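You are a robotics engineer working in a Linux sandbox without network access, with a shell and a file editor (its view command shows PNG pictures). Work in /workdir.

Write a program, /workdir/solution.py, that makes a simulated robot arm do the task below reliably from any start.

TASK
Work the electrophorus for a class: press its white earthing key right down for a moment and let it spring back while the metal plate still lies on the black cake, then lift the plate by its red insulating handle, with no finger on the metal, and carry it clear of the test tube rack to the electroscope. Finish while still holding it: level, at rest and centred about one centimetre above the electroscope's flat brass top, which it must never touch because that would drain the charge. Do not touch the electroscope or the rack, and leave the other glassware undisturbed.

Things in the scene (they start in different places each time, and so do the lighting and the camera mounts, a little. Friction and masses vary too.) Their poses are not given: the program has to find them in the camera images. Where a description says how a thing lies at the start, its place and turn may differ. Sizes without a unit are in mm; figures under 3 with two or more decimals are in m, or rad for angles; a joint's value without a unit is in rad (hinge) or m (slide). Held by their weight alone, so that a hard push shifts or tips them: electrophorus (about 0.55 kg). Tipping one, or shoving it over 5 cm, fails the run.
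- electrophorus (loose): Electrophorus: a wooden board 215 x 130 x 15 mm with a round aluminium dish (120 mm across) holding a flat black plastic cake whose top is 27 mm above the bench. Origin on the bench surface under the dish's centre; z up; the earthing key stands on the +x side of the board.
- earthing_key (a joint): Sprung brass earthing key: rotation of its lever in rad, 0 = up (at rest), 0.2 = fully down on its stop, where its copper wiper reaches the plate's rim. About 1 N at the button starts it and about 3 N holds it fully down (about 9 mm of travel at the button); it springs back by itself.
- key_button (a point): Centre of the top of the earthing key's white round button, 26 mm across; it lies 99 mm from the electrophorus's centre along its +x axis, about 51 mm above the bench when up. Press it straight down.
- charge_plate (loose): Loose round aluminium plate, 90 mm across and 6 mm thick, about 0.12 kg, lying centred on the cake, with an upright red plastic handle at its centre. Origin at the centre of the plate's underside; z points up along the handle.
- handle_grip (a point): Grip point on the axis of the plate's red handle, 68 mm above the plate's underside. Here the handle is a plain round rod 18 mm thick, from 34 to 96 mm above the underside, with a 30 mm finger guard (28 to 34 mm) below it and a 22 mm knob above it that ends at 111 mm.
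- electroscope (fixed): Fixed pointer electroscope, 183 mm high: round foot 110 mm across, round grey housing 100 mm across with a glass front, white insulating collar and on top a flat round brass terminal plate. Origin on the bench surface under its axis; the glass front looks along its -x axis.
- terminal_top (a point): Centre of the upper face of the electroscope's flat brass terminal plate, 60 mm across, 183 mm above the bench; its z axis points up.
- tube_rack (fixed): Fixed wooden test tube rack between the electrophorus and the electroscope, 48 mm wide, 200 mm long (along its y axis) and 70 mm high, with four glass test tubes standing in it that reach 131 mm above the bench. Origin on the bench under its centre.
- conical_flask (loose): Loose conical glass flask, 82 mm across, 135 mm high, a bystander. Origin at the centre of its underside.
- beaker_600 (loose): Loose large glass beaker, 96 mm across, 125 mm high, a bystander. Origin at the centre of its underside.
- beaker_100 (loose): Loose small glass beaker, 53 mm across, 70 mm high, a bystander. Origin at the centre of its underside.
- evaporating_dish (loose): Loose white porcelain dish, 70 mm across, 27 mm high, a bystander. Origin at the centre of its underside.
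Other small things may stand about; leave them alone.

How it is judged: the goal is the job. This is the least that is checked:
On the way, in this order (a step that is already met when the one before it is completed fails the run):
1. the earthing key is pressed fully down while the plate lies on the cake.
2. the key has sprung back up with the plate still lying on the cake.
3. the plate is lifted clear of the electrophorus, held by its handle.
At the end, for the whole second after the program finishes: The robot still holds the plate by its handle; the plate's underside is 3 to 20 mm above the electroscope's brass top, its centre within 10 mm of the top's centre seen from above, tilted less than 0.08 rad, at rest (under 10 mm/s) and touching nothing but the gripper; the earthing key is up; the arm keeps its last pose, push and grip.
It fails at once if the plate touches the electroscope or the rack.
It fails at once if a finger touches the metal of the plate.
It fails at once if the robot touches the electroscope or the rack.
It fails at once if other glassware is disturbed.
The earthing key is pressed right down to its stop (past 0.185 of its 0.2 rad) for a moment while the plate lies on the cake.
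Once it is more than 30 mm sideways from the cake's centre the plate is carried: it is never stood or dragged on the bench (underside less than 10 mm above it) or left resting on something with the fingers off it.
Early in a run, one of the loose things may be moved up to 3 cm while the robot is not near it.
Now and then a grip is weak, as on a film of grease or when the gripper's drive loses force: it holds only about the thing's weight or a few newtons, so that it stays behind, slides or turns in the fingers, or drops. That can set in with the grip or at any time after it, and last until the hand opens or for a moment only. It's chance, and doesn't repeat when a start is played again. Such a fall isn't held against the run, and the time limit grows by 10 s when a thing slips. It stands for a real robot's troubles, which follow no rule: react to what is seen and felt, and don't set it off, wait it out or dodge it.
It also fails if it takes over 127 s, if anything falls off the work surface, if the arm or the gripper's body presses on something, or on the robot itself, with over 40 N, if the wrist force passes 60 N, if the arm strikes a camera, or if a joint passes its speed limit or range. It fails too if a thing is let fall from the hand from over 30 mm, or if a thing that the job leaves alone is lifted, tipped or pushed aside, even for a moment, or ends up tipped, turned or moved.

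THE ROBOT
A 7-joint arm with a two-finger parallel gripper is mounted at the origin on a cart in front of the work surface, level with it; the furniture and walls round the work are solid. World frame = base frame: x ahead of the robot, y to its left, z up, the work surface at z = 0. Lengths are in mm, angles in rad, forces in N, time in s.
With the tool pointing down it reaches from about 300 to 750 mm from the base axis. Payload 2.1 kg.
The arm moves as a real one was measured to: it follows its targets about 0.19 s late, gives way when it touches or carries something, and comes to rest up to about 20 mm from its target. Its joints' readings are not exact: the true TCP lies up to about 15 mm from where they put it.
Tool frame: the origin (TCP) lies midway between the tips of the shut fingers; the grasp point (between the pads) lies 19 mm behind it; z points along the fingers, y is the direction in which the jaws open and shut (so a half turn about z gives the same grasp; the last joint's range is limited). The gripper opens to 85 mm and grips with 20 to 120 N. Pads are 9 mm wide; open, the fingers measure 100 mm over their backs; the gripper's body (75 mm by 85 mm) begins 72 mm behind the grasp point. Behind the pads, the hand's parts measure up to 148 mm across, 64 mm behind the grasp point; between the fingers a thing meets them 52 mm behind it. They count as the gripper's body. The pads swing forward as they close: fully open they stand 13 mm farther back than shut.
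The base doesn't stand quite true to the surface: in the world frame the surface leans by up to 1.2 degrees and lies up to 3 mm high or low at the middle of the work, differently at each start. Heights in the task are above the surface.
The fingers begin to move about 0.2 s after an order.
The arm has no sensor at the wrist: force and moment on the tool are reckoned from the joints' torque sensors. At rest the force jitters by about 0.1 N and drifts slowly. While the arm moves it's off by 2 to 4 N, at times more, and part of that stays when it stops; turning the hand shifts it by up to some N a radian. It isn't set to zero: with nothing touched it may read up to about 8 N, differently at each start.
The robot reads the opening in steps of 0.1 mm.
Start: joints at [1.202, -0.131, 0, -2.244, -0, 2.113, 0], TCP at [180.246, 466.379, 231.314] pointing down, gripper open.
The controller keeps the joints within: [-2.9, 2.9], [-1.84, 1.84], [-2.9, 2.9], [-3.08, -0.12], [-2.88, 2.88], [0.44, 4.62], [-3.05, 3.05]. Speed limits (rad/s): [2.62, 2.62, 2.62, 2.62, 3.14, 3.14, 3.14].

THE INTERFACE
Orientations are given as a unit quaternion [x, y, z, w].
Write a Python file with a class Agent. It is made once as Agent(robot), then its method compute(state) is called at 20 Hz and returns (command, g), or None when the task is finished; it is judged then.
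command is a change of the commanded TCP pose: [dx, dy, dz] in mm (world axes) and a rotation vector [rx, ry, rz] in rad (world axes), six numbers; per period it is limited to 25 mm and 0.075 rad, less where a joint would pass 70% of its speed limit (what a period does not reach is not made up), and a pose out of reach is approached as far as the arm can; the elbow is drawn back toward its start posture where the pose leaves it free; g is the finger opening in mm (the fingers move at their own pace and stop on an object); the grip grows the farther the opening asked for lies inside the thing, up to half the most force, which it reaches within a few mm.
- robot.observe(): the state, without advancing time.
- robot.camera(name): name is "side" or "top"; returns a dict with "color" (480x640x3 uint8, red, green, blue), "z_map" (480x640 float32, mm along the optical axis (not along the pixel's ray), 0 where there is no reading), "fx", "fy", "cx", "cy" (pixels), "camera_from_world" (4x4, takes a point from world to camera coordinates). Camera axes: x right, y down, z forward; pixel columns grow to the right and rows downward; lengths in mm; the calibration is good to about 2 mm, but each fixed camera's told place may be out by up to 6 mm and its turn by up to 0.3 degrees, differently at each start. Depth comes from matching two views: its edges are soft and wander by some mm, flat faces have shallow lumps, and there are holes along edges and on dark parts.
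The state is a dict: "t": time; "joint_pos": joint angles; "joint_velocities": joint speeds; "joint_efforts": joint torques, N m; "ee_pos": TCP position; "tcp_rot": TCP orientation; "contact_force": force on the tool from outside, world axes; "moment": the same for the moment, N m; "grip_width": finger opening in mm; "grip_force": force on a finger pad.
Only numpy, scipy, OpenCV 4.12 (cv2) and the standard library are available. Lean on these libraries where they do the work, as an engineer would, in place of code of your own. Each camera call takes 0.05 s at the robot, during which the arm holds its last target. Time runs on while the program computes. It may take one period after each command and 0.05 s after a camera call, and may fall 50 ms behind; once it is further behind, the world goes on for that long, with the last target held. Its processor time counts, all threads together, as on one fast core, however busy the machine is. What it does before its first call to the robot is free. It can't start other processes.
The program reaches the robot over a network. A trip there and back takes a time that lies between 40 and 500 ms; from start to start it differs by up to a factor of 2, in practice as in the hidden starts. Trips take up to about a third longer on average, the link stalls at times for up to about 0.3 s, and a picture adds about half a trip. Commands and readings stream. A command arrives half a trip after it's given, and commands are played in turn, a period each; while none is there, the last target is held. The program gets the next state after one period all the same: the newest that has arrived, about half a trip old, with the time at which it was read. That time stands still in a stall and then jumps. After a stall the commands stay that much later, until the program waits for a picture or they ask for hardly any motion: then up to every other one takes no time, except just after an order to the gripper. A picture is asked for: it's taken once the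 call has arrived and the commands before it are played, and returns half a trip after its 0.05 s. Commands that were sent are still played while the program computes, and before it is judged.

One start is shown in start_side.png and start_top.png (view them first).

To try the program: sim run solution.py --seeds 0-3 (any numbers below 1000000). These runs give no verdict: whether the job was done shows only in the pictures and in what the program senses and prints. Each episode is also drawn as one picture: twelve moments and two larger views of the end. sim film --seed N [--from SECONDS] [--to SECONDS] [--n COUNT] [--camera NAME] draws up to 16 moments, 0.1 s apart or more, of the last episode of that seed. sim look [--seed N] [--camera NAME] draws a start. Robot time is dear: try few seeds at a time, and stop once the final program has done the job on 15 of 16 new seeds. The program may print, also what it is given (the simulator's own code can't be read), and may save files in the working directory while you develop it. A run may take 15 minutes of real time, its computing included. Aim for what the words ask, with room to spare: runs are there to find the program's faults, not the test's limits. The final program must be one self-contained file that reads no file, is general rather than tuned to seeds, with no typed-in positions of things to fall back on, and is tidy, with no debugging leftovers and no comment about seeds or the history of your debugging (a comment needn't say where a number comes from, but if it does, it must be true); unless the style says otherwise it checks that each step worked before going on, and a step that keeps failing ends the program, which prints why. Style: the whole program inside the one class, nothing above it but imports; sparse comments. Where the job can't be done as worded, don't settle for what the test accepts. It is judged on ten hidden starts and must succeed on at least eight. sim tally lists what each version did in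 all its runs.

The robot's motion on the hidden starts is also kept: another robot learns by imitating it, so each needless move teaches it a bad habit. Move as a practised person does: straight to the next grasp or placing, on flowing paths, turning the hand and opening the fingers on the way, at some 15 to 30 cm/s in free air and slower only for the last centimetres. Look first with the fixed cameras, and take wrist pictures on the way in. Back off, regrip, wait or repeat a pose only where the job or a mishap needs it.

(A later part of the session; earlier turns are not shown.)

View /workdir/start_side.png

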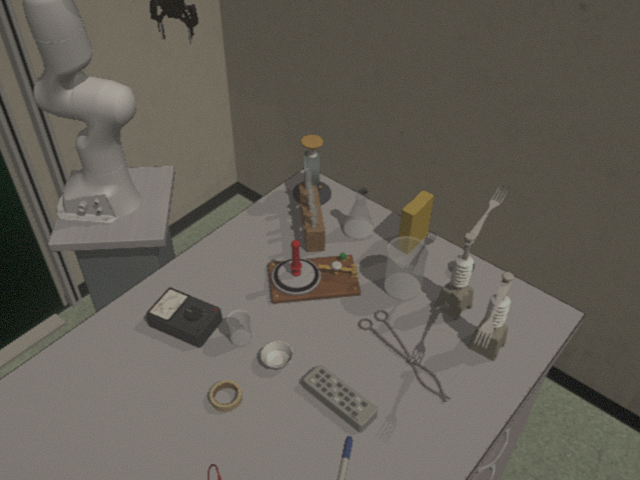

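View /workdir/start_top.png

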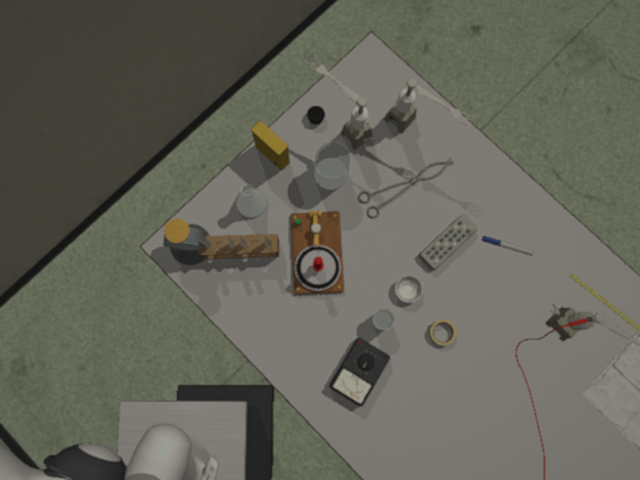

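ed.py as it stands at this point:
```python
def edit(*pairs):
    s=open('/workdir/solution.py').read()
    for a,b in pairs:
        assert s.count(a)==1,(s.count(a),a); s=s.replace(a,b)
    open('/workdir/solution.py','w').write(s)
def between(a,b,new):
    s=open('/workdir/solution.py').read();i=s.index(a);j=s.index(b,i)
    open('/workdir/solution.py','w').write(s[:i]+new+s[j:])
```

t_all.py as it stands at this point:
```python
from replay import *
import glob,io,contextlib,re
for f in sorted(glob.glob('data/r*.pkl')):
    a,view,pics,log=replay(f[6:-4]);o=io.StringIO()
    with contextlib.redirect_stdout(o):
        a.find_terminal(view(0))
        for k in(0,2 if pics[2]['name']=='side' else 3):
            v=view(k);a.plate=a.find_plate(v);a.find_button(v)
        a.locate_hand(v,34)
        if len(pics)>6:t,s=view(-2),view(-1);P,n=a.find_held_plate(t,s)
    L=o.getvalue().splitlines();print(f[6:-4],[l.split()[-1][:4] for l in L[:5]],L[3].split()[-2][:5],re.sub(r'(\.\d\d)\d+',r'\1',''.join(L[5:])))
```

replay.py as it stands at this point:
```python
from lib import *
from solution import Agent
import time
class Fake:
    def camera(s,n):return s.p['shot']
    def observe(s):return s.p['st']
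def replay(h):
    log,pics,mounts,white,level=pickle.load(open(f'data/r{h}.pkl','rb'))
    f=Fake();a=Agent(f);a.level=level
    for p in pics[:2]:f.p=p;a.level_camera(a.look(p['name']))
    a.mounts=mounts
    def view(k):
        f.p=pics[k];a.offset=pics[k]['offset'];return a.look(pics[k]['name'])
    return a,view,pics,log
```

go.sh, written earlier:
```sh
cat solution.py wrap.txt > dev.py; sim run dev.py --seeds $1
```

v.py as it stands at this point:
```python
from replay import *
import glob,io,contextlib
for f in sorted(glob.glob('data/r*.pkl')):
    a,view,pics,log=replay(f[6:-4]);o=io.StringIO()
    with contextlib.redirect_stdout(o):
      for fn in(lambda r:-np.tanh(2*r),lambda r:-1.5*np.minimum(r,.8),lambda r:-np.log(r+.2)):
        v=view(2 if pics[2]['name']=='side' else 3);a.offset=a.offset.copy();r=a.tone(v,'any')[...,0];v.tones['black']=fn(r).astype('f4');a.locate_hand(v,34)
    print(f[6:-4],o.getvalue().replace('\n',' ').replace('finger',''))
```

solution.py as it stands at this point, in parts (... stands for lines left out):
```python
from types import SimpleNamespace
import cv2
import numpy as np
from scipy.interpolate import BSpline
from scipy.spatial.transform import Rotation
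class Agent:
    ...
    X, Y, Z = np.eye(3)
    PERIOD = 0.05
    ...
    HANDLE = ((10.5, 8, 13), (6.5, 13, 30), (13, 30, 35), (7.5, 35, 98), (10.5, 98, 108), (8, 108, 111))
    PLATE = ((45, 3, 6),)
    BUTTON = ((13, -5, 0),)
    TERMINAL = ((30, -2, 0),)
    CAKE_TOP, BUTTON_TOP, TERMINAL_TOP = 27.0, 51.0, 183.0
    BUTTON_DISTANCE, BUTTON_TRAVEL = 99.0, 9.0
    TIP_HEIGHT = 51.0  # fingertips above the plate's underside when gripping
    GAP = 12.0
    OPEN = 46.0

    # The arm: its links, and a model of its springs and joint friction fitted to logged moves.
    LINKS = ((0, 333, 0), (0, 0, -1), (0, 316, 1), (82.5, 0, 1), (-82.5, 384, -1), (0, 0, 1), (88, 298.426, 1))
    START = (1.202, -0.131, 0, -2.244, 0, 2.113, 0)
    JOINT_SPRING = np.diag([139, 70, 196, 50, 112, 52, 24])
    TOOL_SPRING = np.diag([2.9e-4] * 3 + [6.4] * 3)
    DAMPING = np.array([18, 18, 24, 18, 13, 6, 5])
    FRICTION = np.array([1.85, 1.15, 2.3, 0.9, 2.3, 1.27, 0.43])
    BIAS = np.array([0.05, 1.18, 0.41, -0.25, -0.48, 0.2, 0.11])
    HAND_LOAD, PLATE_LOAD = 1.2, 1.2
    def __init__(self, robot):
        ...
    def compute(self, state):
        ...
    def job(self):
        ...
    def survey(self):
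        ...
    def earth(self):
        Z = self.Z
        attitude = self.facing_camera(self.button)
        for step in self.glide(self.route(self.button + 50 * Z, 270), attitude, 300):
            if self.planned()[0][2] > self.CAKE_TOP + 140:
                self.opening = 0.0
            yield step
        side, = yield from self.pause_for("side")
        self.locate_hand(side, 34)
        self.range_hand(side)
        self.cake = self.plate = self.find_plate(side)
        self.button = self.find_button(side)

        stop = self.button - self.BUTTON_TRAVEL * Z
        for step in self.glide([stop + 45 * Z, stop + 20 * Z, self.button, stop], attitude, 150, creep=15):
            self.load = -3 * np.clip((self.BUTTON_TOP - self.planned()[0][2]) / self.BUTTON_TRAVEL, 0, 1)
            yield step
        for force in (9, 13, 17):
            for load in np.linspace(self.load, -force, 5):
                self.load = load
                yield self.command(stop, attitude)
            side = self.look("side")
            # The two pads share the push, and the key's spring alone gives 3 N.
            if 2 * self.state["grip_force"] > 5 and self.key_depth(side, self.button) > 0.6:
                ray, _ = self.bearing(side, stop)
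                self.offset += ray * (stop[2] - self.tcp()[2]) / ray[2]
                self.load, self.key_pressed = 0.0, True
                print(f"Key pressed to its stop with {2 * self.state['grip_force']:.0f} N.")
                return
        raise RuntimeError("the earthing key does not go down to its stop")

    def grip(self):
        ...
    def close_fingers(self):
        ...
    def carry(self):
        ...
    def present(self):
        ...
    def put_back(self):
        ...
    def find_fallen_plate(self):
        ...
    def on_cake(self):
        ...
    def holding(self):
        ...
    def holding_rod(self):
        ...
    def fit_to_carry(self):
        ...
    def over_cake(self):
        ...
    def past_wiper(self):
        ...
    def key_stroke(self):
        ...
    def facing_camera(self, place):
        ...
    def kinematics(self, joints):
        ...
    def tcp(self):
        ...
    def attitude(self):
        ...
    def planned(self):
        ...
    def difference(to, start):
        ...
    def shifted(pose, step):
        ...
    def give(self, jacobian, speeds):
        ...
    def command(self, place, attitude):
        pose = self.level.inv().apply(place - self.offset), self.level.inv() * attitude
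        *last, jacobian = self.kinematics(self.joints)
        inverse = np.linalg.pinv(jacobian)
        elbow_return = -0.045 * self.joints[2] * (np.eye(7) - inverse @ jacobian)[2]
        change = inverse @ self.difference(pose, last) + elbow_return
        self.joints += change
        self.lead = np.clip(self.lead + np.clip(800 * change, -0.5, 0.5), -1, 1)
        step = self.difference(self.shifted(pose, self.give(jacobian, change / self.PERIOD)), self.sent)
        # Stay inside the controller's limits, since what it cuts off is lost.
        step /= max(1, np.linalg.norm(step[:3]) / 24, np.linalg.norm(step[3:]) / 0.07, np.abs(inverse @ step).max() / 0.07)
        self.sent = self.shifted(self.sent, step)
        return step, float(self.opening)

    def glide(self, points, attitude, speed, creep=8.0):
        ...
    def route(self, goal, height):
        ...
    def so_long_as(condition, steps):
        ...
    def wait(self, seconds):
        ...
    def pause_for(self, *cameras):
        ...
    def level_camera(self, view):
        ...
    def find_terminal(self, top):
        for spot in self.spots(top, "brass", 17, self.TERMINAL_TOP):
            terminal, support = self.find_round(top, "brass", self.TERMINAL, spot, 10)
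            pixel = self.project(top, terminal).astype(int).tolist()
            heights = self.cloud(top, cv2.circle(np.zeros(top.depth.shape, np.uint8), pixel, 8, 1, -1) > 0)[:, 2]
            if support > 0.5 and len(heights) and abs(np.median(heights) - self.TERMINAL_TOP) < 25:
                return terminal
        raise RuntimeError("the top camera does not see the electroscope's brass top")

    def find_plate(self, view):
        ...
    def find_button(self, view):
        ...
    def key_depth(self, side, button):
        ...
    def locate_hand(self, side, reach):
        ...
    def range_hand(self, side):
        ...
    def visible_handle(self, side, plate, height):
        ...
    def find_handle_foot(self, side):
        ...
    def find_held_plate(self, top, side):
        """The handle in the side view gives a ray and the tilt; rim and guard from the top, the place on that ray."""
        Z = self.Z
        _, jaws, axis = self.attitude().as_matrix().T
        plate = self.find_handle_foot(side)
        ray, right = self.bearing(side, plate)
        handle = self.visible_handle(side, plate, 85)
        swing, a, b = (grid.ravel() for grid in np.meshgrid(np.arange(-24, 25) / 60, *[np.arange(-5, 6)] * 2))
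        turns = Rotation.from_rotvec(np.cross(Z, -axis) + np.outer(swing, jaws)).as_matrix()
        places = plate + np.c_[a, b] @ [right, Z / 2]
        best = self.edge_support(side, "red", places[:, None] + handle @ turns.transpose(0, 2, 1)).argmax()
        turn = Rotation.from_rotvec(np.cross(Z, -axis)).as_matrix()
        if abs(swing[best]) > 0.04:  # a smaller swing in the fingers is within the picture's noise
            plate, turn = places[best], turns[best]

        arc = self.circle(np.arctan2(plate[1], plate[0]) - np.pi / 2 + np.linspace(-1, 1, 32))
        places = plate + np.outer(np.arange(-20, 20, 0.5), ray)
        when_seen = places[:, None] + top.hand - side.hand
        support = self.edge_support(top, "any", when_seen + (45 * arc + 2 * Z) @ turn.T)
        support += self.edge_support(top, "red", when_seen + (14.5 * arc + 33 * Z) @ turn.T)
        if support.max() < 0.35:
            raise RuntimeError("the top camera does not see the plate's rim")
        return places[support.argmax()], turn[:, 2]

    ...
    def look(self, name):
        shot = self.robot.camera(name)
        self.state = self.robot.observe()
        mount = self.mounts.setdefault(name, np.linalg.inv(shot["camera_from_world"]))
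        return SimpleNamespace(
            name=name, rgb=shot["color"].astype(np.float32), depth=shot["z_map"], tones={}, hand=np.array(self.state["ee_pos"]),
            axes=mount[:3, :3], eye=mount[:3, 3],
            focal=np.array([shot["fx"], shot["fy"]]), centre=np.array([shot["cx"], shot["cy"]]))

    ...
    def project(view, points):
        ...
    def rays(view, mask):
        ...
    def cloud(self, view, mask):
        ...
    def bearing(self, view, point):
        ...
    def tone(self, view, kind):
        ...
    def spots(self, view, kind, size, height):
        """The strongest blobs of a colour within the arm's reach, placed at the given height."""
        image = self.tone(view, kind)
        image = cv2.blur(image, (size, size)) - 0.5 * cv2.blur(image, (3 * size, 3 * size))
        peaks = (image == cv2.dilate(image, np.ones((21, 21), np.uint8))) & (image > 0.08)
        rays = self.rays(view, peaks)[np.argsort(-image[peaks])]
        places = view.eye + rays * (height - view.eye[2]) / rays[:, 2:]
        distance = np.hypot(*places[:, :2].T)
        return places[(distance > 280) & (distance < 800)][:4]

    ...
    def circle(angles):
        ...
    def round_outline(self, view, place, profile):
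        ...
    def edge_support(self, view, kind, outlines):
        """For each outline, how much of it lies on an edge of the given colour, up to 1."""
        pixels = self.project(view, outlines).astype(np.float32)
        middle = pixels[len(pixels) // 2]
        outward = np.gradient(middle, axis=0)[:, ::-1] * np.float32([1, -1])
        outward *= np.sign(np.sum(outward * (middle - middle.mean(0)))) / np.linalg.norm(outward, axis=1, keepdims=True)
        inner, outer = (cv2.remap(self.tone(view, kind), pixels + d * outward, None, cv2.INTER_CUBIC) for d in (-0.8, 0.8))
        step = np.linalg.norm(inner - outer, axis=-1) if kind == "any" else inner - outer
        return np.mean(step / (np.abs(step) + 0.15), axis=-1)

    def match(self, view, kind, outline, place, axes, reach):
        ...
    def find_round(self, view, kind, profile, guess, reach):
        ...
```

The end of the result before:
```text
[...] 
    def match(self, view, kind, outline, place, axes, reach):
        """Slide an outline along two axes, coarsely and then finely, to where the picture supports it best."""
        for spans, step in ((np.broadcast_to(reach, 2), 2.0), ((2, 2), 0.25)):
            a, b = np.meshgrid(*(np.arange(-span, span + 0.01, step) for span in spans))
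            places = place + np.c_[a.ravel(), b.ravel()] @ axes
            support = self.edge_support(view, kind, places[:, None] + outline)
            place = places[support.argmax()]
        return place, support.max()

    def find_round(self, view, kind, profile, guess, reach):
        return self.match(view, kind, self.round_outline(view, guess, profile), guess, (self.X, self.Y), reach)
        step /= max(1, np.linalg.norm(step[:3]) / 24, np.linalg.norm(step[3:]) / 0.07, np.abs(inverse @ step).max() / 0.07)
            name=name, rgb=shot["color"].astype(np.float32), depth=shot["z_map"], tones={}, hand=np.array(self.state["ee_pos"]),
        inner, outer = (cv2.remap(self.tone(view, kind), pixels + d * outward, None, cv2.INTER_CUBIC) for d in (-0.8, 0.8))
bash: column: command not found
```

```bash
cd /workdir; cp debug_version.py solution.py; python3 - <<'E'
from ed import *
edit(("        step /= max(1, np.linalg.norm(step[:3]) / 24, np.linalg.norm(step[3:]) / 0.07, np.abs(inverse @ step).max() / 0.07)",
"        angle = max(np.linalg.norm(step[3:]), np.abs(inverse @ step).max())\n        step /= max(1, np.linalg.norm(step[:3]) / 24, angle / 0.07)"),
(''' hand=np.array(self.state["ee_pos"]),
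            axes=mount[:3, :3], eye=mount[:3, 3],''','''
            axes=mount[:3, :3], eye=mount[:3, 3], hand=np.array(self.state["ee_pos"]),'''),
("        inner, outer = (cv2.remap(self.tone(view, kind), ","        image = self.tone(view, kind)\n        inner, outer = (cv2.remap(image, "),
("(distance < 800)][:4]","(distance < 800)][:8]"),
("support > 0.5 and len(heights) and abs(np.median(heights) - self.TERMINAL_TOP) < 25","support > 0.5 and (not len(heights) or abs(np.median(heights) - self.TERMINAL_TOP) < 25)"),
("a model of its springs and joint friction fitted to logged moves","a model of its springs, damping and joint friction"))
E
python3 t_all.py | sed 's/\[.*foot//' | paste - -; cp solution.py debug_version.py; sed -i '/#DBG/d' solution.py; sim run solution.py --seeds 100-107 | grep -v printed | sed 's/(forces.*limit)//'
```

```text
290077  0.61 swing -0.03 top 1.29 -6.0 0.49	300382  0.59 swing -0.02 top 1.25 2.5 0.62
310009  0.64 swing -0.02 top 1.18 -4.0 0.68	311585  0.56 swing 0.0 top 1.07 5.0 0.48
311795  0.62 swing 0.05 top 0.95 3.5 0.68	313362  0.62 swing -0.02 top 1.13 -0.5 0.53
314230  0.67 swing 0.0 top 1.17 -0.5 0.52	315344  0.64 swing 0.0 top 1.27 -1.0 0.62
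322825  0.72 swing 0.0 top 1.46 -2.0 1.05	323249  0.68 swing 0.0 top 1.16 0.5 0.56
323369  0.62 swing 0.02 top 0.99 -2.5 0.55	324750  0.64 swing 0.0 top 1.18 2.0 0.64
333490  0.63 swing 0.0 top 1.31 2.5 0.64	334785  0.59 swing -0.02 top 1.27 0.0 0.63
335787  0.64 swing 0.0 top 1.19 -4.0 0.69	339904  0.61 swing 0.0 top 0.88 6.0 0.67
341421  0.67 swing -0.02 top 1.19 0.0 0.80	342156  0.59 swing 0.0 top 1.20 0.0 0.75
342604  0.76 swing 0.0 top 1.19 -0.5 0.67	342928  0.63 swing 0.0 top 1.45 -1.5 0.78
345220  0.54 swing -0.02 top 1.21 -1.0 0.61	345912  0.67 swing 0.0 top 1.34 3.5 0.83
350296  0.56 swing 0.0 top 1.12 0.5 0.69	351901  0.67 swing -0.02 top 1.30 2.0 0.60
352662  0.67 swing 0.0 top 1.11 0.5 0.69	357869  0.69 swing 0.02 top 1.21 4.5 0.58
366934  0.67 swing 0.02 top 1.29 5.5 0.59	
seed 100: ran (20.82 s, 0.15 s of it while the program computed)
  peaks : {'wrist_N': 11.24, 'joint_speed': 0.34}
    Key pressed to its stop with 11 N.
    Holding the plate 12.1 mm above the brass top, 1.2 mm off centre, with a grip of 58 N.
seed 101: ran (30.13 s, 0.15 s of it while the program computed)
  peaks : {'wrist_N': 5.56, 'joint_speed': 0.36}
    Key pressed to its stop with 5 N.
    Taking the plate back to the cake.
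    Holding the plate 12.4 mm above the brass top, 0.7 mm off centre, with a grip of 60 N.
seed 102: ran (20.26 s, 0.2 s of it while the program computed)
  peaks : {'wrist_N': 10.83, 'joint_speed': 0.34}
    Key pressed to its stop with 11 N.
    Holding the plate 9.9 mm above the brass top, 1.7 mm off centre, with a grip of 58 N.
seed 103: ran (19.57 s, 0.07 s of it while the program computed)
  peaks : {'wrist_N': 10.84, 'joint_speed': 0.36}
    Key pressed to its stop with 10 N.
    Holding the plate 12.1 mm above the brass top, 0.9 mm off centre, with a grip of 58 N.
seed 104: ran (22.28 s, 0.05 s of it while the program computed)
  peaks : {'wrist_N': 9.0, 'joint_speed': 0.35}
    Key pressed to its stop with 9 N.
    Holding the plate 11.0 mm above the brass top, 1.0 mm off centre, with a grip of 58 N.
seed 105: ran (20.15 s, 0.07 s of it while the program computed)
  peaks : {'wrist_N': 9.48, 'joint_speed': 0.34}
    Key pressed to its stop with 9 N.
    Holding the plate 10.4 mm above the brass top, 1.5 mm off centre, with a grip of 58 N.
seed 106: ran (21.34 s, 0.13 s of it while the program computed)
  peaks : {'wrist_N': 7.92, 'joint_speed': 0.36}
    Key pressed to its stop with 8 N.
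    Holding the plate 11.9 mm above the brass top, 0.6 mm off centre, with a grip of 58 N.
seed 107: ran (19.51 s, 0.29 s of it while the program computed)
  peaks : {'wrist_N': 9.07, 'joint_speed': 0.35}
    Key pressed to its stop with 9 N.
    Holding the plate 9.8 mm above the brass top, 1.3 mm off centre, with a grip of 58 N.
seed 100 drawn, picture: /workdir/pics/film_56_100.png
seed 101 drawn, picture: /workdir/pics/film_56_101.png
seed 102 drawn, picture: /workdir/pics/film_56_102.png
seed 103 drawn, picture: /workdir/pics/film_56_103.png
seed 104 drawn, picture: /workdir/pics/film_56_104.png
seed 105 drawn, picture: /workdir/pics/film_56_105.png
seed 106 drawn, picture: /workdir/pics/film_56_106.png
seed 107 drawn, picture: /workdir/pics/film_56_107.png
8 run
```

```bash
cd /workdir; sim film --seed 101 --from 7 --to 22 --n 16 --camera side; cat > v.py <<'E'
from replay import *
import glob
np.set_printoptions(precision=1)
R=[]
for f in sorted(glob.glob('data/r*.pkl')):
    a,view,pics,log=replay(f[6:-4]);t,s=view(-2),view(-1);P=a.find_handle_foot(s)
    ray,right=a.bearing(s,P);arc=a.circle(np.arctan2(P[1],P[0])-np.pi/2+np.linspace(-1,1,32));d=np.arange(-20,20,.5);pl=(P+d[:,None]*ray+t.hand-s.hand)[:,None]
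    e=a.edge_support(t,'any',pl+45*arc+2*a.Z);g=a.edge_support(t,'red',pl+14.5*arc+33*a.Z);R.append(d[[e.argmax(),g.argmax(),(e+g).argmax()]])
    if f[6:-4] in('315344','323249','335787'):print(f,R[-1])
R=np.array(R);print((R-R[:,:1]).mean(0),(R-R[:,:1]).std(0),(R-R[:,:1]).min(0),R.mean(0),R.std(0))
E
python3 v.py; ls -t pics | head -1
```

View /workdir/pics/film_56_101.png

```text
picture: /workdir/pics/part_0_101.png
data/r315344.pkl [ 0.5 -2.  -0.5]
data/r323249.pkl [ 3.5 -1.5  0.5]
data/r335787.pkl [ 1. -4. -4.]
[ 0.  -3.6 -2.1] [0.  1.4 1.2] [ 0.  -5.5 -5. ] [ 2.4 -1.2  0.3] [3.1 3.1 3.1]
part_0_101.png
```

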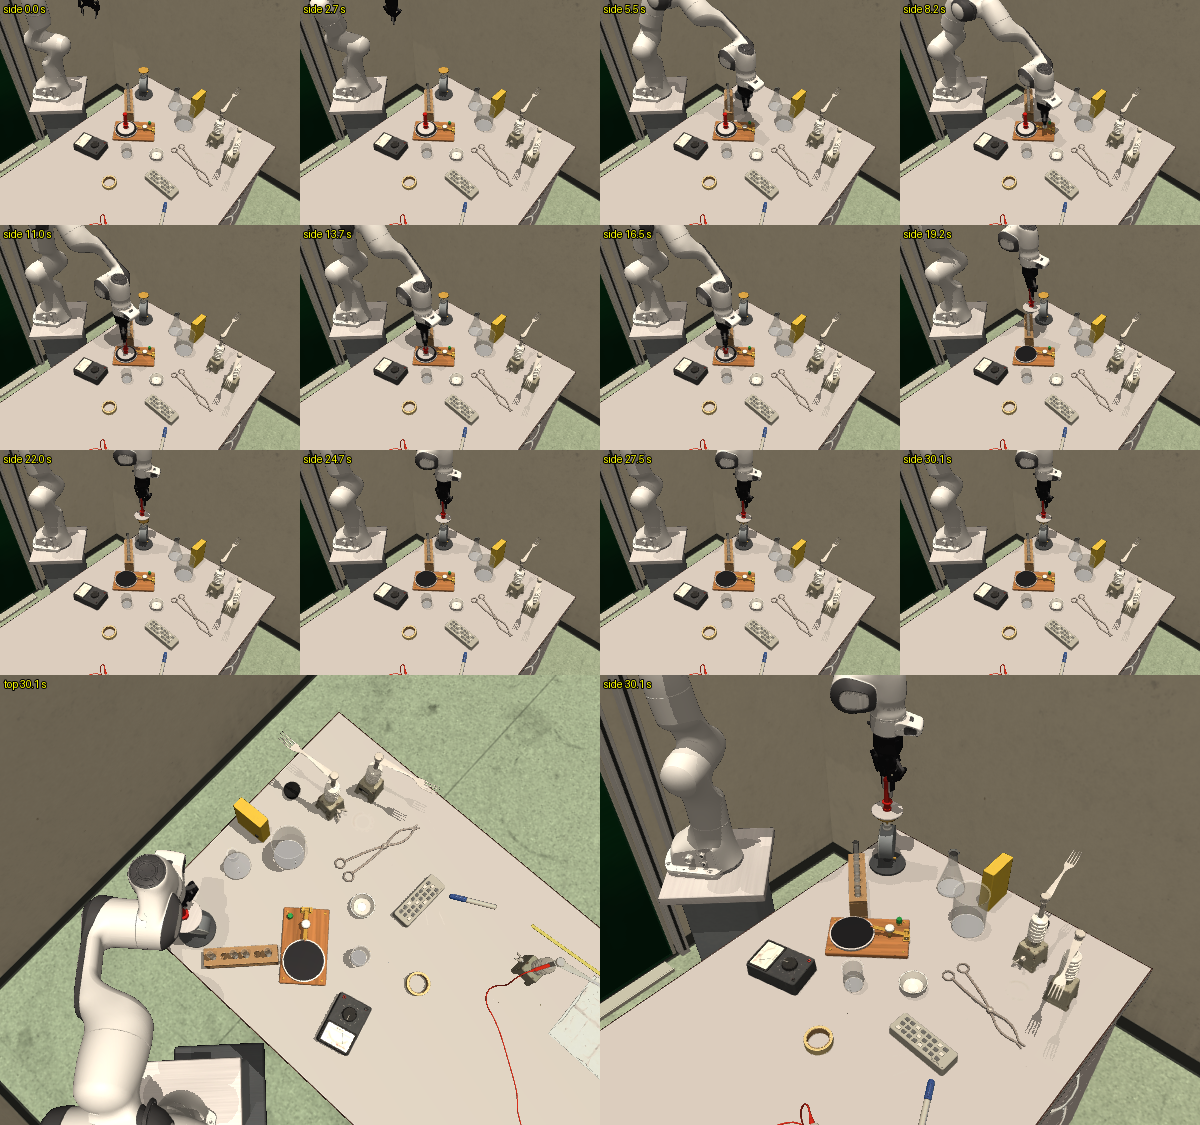

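```bash
cd /workdir; sed -i 's/pl+45\*arc+2\*a.Z/pl+44*arc+3*a.Z/; s/14.5\*arc+33/15.5*arc+32/' v.py; python3 v.py; cp debug_version.py solution.py; sed -i 's/45 \* arc + 2 \* Z/44 * arc + 3 * Z/; s/14.5 \* arc + 33 \* Z/15.5 * arc + 32 * Z/' solution.py; sh go.sh 101
```

```text
data/r315344.pkl [-1.5  0.  -0.5]
data/r323249.pkl [2.  0.5 1. ]
data/r335787.pkl [-0.5 -2.  -1.5]
[ 0.  -0.   0.1] [0.  1.3 0.9] [ 0. -2. -1.] [0.7 0.6 0.8] [3.1 3.2 3.1]
seed 101: ran (22.02 s, 0.25 s of it while the program computed)
  peaks (forces smoothed over 0.04 s; joint_speed as a share of its limit): {'wrist_N': 7.34, 'joint_speed': 0.36}
  printed:
    plate top [ 404.93 -344.35   27.  ] [-1.5   0.25  0.  ] 0.72454405 0.80726373
    button [ 503.15 -355.55   51.  ] 98.85959862254045 0.7900238
    track 6.6417 [ 0.57 -2.44  0.28]
    finger [0.6  2.31 2.26] 0.7349157
    range 8.495012615477322 -6.689367710437978 483 193
    plate side [ 405.9  -342.27   27.  ] [0.25 0.5  0.  ] 0.69019204 0.7419909
    button [ 504.37 -352.97   51.  ] 99.0527497224321 0.6176516
    button moved [1.23 2.57 0.  ]
    press 9 [-5.17  1.59 -5.4 ] 7.29966516673187 0.9499999999999997
    on button [-1.91 -3.77  0.  ]
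    Key pressed to its stop with 7 N.
    track 12.175 [-0.29  0.82 -0.54]
    plate moved [0.5  0.25 0.  ] [-0.25 -0.5   0.  ] key 0.04999999999999982
    finger [-0.29  0.71  0.69] 0.7053339
    grip err [-1.08  1.28  0.16]
    gripped 13.325 16.482 58.2590562655605 [-0.46  0.62 52.21]
    track 17.8917 [-0.97  0.98 -1.45]
      foot 0.65671664 swing 0.0 top 1.473007 -2.5 0.6264268
    held 17.8917 [-5.36 -0.68 30.25] [-0.32 -0.45  0.  ] in hand [ -4.39  -1.66 -51.3 ] 16.482 58.308757040140335
    track 20.4083 [-0.9   0.78 -2.06]
      foot 0.6602119 swing -0.02 top 1.4815843 -3.0 0.6287887
    held 20.4083 [-1.69  0.65 10.52] [-0.41 -0.5   0.  ] in hand [ -4.94  -1.95 -50.74] 16.482 58.30283924624382
    Holding the plate 10.5 mm above the brass top, 1.8 mm off centre, with a grip of 58 N.
    log 315945
seed 101 drawn, picture: /workdir/pics/film_57_101.png
1 run
```

```bash
cd /workdir; grep -c '44 \* arc' solution.py; python3 - <<'E'
from ed import *
edit(("(9, 13, 17)","(10, 14, 18)"),('2 * self.state["grip_force"] > 5 ','2 * self.state["grip_force"] > 5.5 '))
E
cp solution.py debug_version.py; sed -i '/#DBG/d' solution.py; sim run solution.py --seeds 200-207 | grep -v printed | sed 's/(forces.*limit)//' | tee final1.txt
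```

```text
1
seed 200: ran (21.11 s, 0.08 s of it while the program computed)
  peaks : {'wrist_N': 9.98, 'joint_speed': 0.34}
    Key pressed to its stop with 10 N.
    Holding the plate 10.5 mm above the brass top, 1.2 mm off centre, with a grip of 58 N.
seed 201: ran (20.97 s, 0.09 s of it while the program computed)
  peaks : {'wrist_N': 10.67, 'joint_speed': 0.36}
    Key pressed to its stop with 11 N.
    Holding the plate 10.7 mm above the brass top, 0.7 mm off centre, with a grip of 58 N.
seed 202: ran (21.37 s, 0.06 s of it while the program computed)
  peaks : {'wrist_N': 12.83, 'joint_speed': 0.33}
    Key pressed to its stop with 13 N.
    Holding the plate 10.5 mm above the brass top, 1.5 mm off centre, with a grip of 58 N.
seed 203: ran (19.76 s, 0.1 s of it while the program computed)
  peaks : {'wrist_N': 12.13, 'joint_speed': 0.35}
    Key pressed to its stop with 12 N.
    Holding the plate 10.9 mm above the brass top, 1.7 mm off centre, with a grip of 23 N.
seed 204: ran (21.57 s, 0.12 s of it while the program computed)
  peaks : {'wrist_N': 11.24, 'joint_speed': 0.36}
    Key pressed to its stop with 11 N.
    Holding the plate 10.8 mm above the brass top, 1.3 mm off centre, with a grip of 58 N.
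seed 205: ran (21.57 s, 0.12 s of it while the program computed)
  peaks : {'wrist_N': 11.06, 'joint_speed': 0.39}
    Key pressed to its stop with 11 N.
    Holding the plate 10.4 mm above the brass top, 1.2 mm off centre, with a grip of 58 N.
seed 206: ran (20.0 s, 0.11 s of it while the program computed)
  peaks : {'wrist_N': 9.19, 'joint_speed': 0.35}
    Key pressed to its stop with 9 N.
    Holding the plate 11.2 mm above the brass top, 1.2 mm off centre, with a grip of 58 N.
seed 207: ran (22.17 s, 0.15 s of it while the program computed)
  peaks : {'wrist_N': 10.22, 'joint_speed': 0.34}
    Key pressed to its stop with 10 N.
    Holding the plate 11.2 mm above the brass top, 2.0 mm off centre, with a grip of 58 N.
seed 200 drawn, picture: /workdir/pics/film_65_200.png
seed 201 drawn, picture: /workdir/pics/film_65_201.png
seed 202 drawn, picture: /workdir/pics/film_65_202.png
seed 203 drawn, picture: /workdir/pics/film_65_203.png
seed 204 drawn, picture: /workdir/pics/film_65_204.png
seed 205 drawn, picture: /workdir/pics/film_65_205.png
seed 206 drawn, picture: /workdir/pics/film_65_206.png
seed 207 drawn, picture: /workdir/pics/film_65_207.png
8 run
```

```bash
cd /workdir; sim run solution.py --seeds 208-215 | grep -v 'printed\|drawn' | sed 's/(forces.*limit)//' | tee final2.txt; python3 -c "
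import cv2,glob,numpy as np
I=[]
for s in range(200,216):
    im=cv2.imread(glob.glob(f'pics/film_*_{s}.png')[0])[730:1060,760:1060];im=cv2.resize(im,None,fx=1.5,fy=1.5);cv2.putText(im,str(s),(380,20),0,.6,(0,255,255));I.append(im)
cv2.imwrite('b.png',np.vstack([np.hstack(I[i:i+4]) for i in range(0,16,4)]))"; sim tally
```

View /workdir/b.png

```text
seed 208: ran (21.9 s, 0.13 s of it while the program computed)
  peaks : {'wrist_N': 12.57, 'joint_speed': 0.35}
    Key pressed to its stop with 13 N.
    Holding the plate 10.9 mm above the brass top, 1.2 mm off centre, with a grip of 58 N.
seed 209: ran (22.37 s, 0.08 s of it while the program computed)
  peaks : {'wrist_N': 11.24, 'joint_speed': 0.36}
    Key pressed to its stop with 11 N.
    Holding the plate 10.2 mm above the brass top, 1.3 mm off centre, with a grip of 58 N.
seed 210: ran (22.45 s, 0.16 s of it while the program computed)
  peaks : {'wrist_N': 11.59, 'joint_speed': 0.34}
    Key pressed to its stop with 12 N.
    Holding the plate 11.0 mm above the brass top, 0.9 mm off centre, with a grip of 58 N.
seed 211: ran (21.78 s, 0.07 s of it while the program computed)
  peaks : {'wrist_N': 12.6, 'joint_speed': 0.35}
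    Key pressed to its stop with 13 N.
    Holding the plate 10.7 mm above the brass top, 1.5 mm off centre, with a grip of 58 N.
seed 212: ran (19.66 s, 0.12 s of it while the program computed)
  peaks : {'wrist_N': 10.26, 'joint_speed': 0.34}
    Key pressed to its stop with 10 N.
    Holding the plate 10.7 mm above the brass top, 1.3 mm off centre, with a grip of 58 N.
seed 213: ran (19.42 s, 0.12 s of it while the program computed)
  peaks : {'wrist_N': 11.78, 'joint_speed': 0.36}
    Key pressed to its stop with 11 N.
    Holding the plate 11.7 mm above the brass top, 1.6 mm off centre, with a grip of 58 N.
seed 214: ran (19.82 s, 0.07 s of it while the program computed)
  peaks : {'wrist_N': 9.94, 'joint_speed': 0.36}
    Key pressed to its stop with 10 N.
    Holding the plate 11.8 mm above the brass top, 0.8 mm off centre, with a grip of 58 N.
seed 215: ran (21.27 s, 0.07 s of it while the program computed)
  peaks : {'wrist_N': 10.96, 'joint_speed': 0.33}
    Key pressed to its stop with 11 N.
    Holding the plate 11.4 mm above the brass top, 2.5 mm off centre, with a grip of 60 N.
8 run
versions 1-4: 15 runs
version 5, dev.py: 4 runs, on seeds 2-5; peak wrist force 7 N, highest fall 0 mm, largest shift of a thing to be left alone 0 mm
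version 6, dev.py: 4 runs, on seeds 5-8; peak wrist force 10 N, highest fall 0 mm, largest shift of a thing to be left alone 0 mm
version 7, dev.py: 6 runs, on seeds 9-14; peak wrist force 10 N, highest fall 0 mm, largest shift of a thing to be left alone 0 mm
version 8, inj.py: 1 runs, on seeds 10; peak wrist force 10 N, highest fall 0 mm, largest shift of a thing to be left alone 0 mm
version 9, inj.py: 1 runs, on seeds 2; peak wrist force 8 N, highest fall 0 mm, largest shift of a thing to be left alone 0 mm
version 10, inj.py: 1 runs, on seeds 2; peak wrist force 10 N, highest fall 0 mm, largest shift of a thing to be left alone 0 mm
version 11, dev.py: 8 runs, on seeds 15-22; peak wrist force 11 N, highest fall 0 mm, largest shift of a thing to be left alone 0 mm
version 12, dev.py: 6 runs, on seeds 15,18,23-26; peak wrist force 12 N, highest fall 0 mm, largest shift of a thing to be left alone 0 mm
version 13, inj.py: 2 runs, on seeds 0-1; peak wrist force 10 N, highest fall 0 mm, largest shift of a thing to be left alone 0 mm
version 14, solution.py: 8 runs, on seeds 100-107; peak wrist force 11 N, highest fall 0 mm, largest shift of a thing to be left alone 0 mm
version 15, dev.py: 1 runs, on seeds 101; peak wrist force 7 N, highest fall 0 mm, largest shift of a thing to be left alone 0 mm
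version 16, solution.py as it stands: 16 runs, on seeds 200-215; peak wrist force 13 N, highest fall 0 mm, largest shift of a thing to be left alone 0 mm
```

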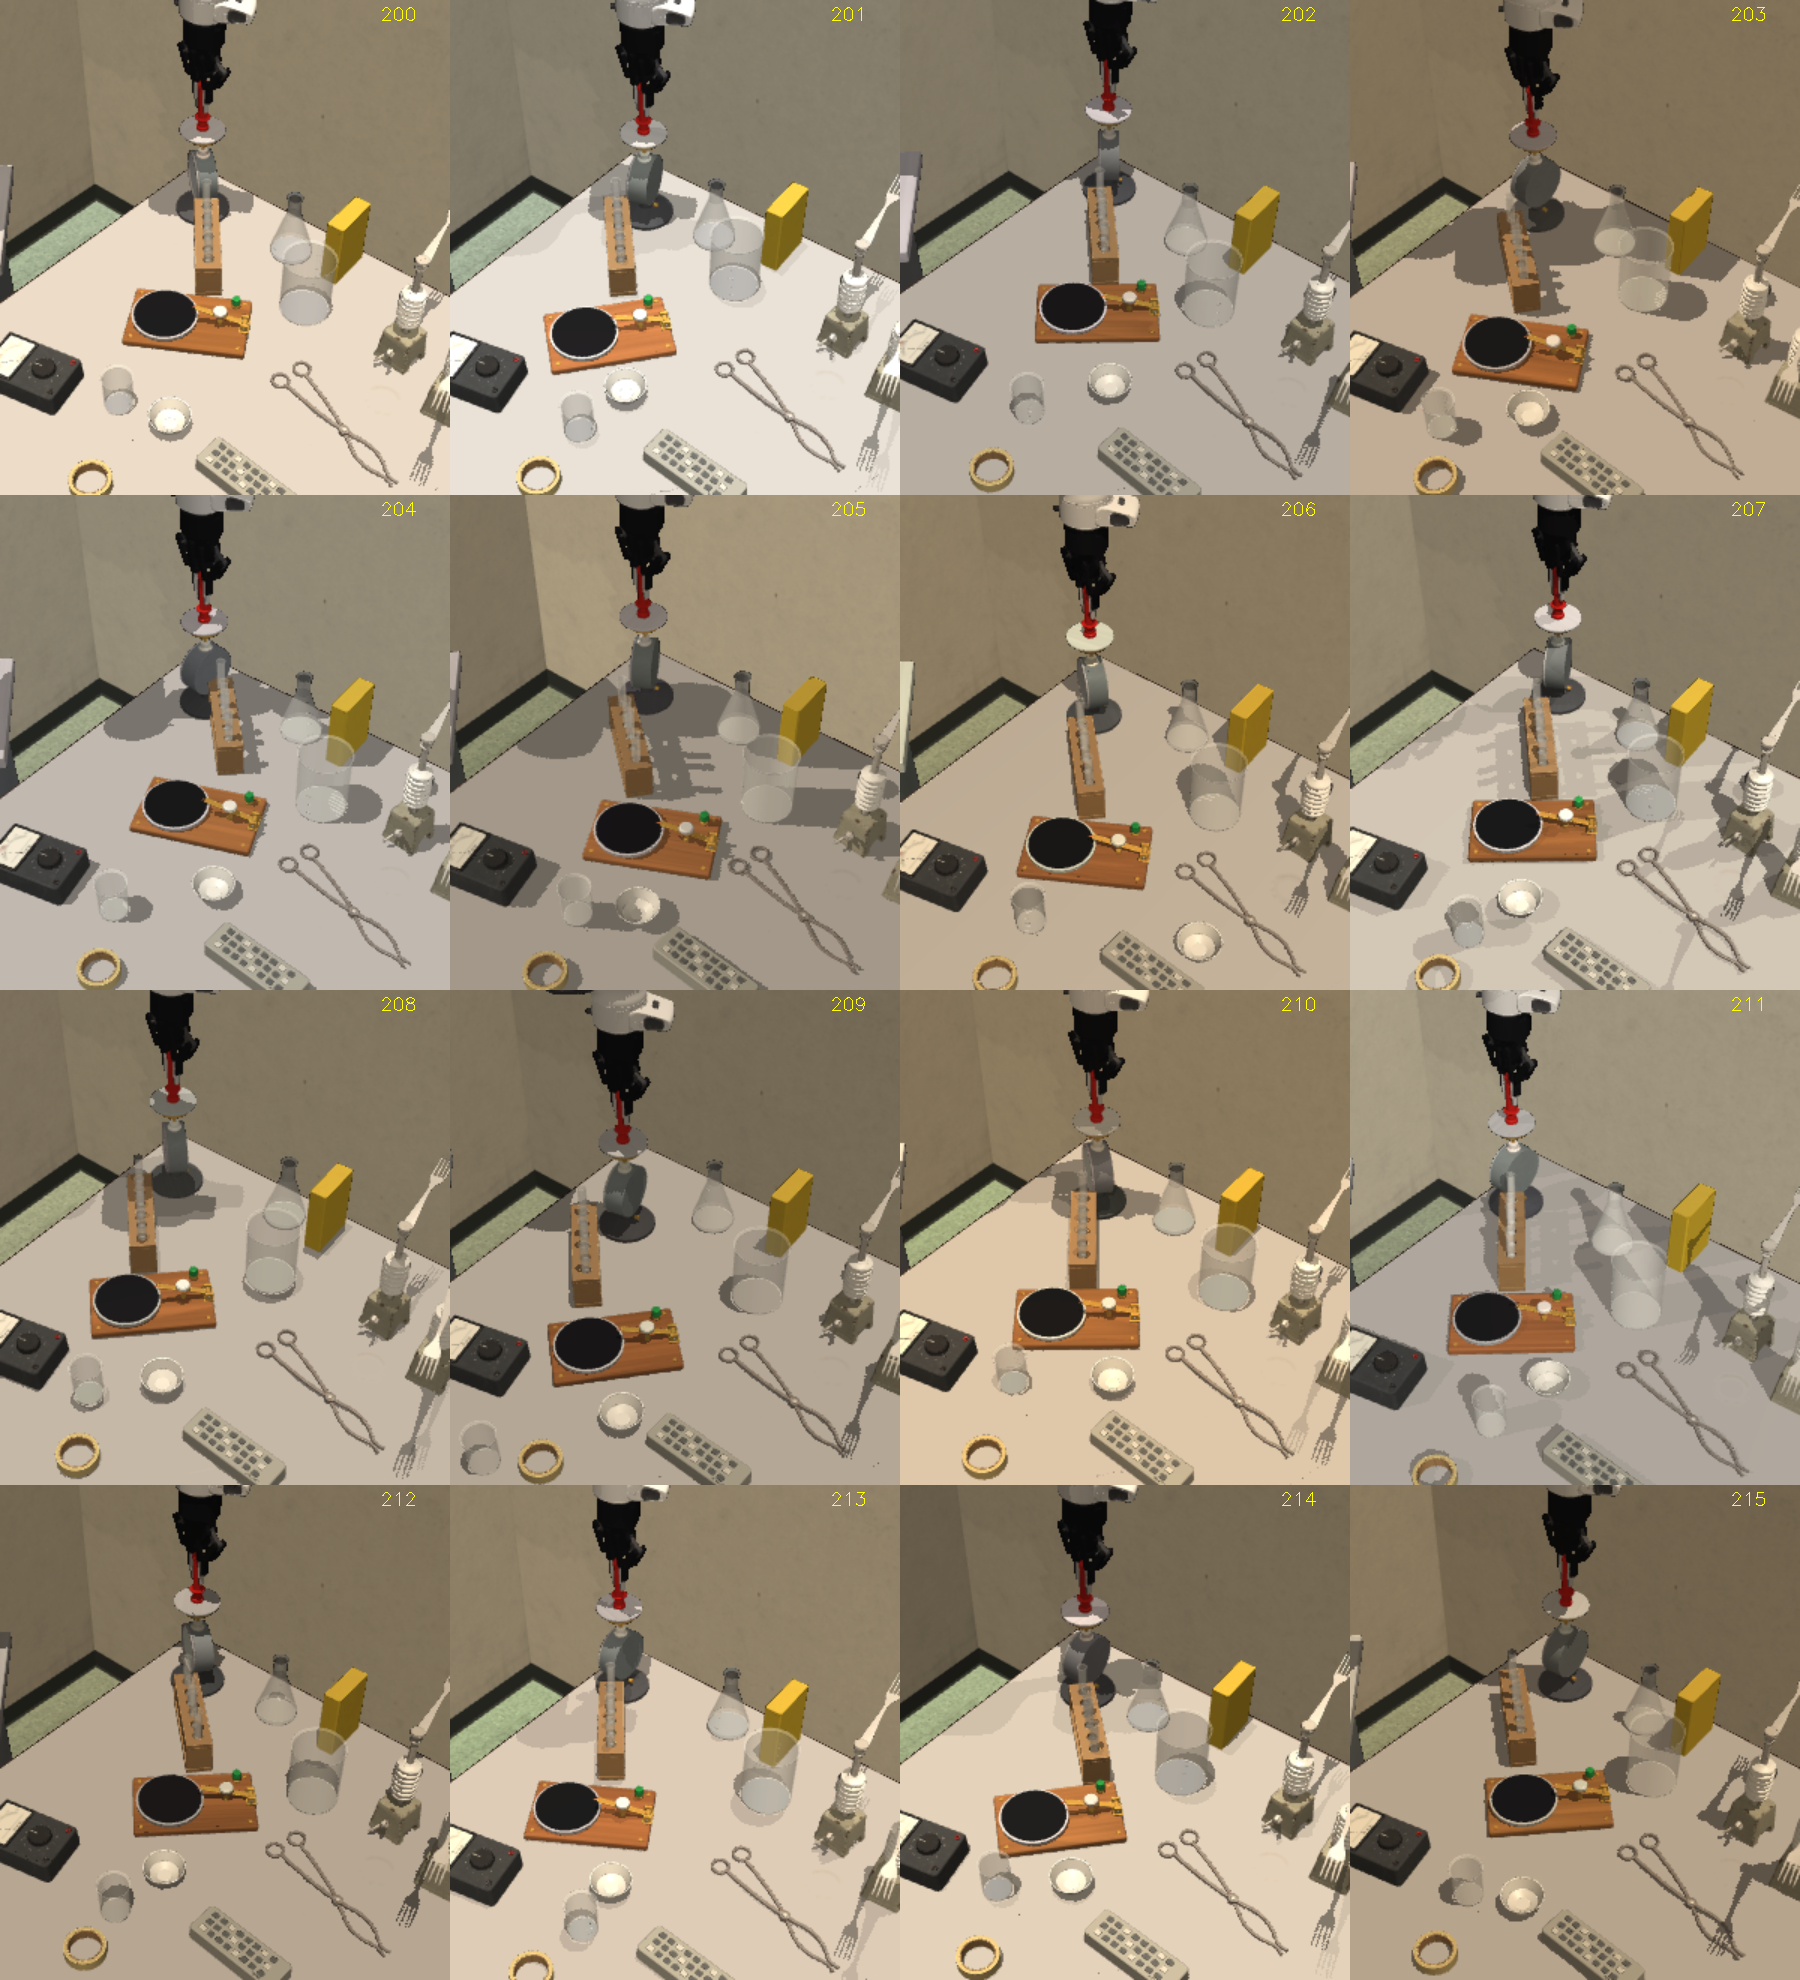

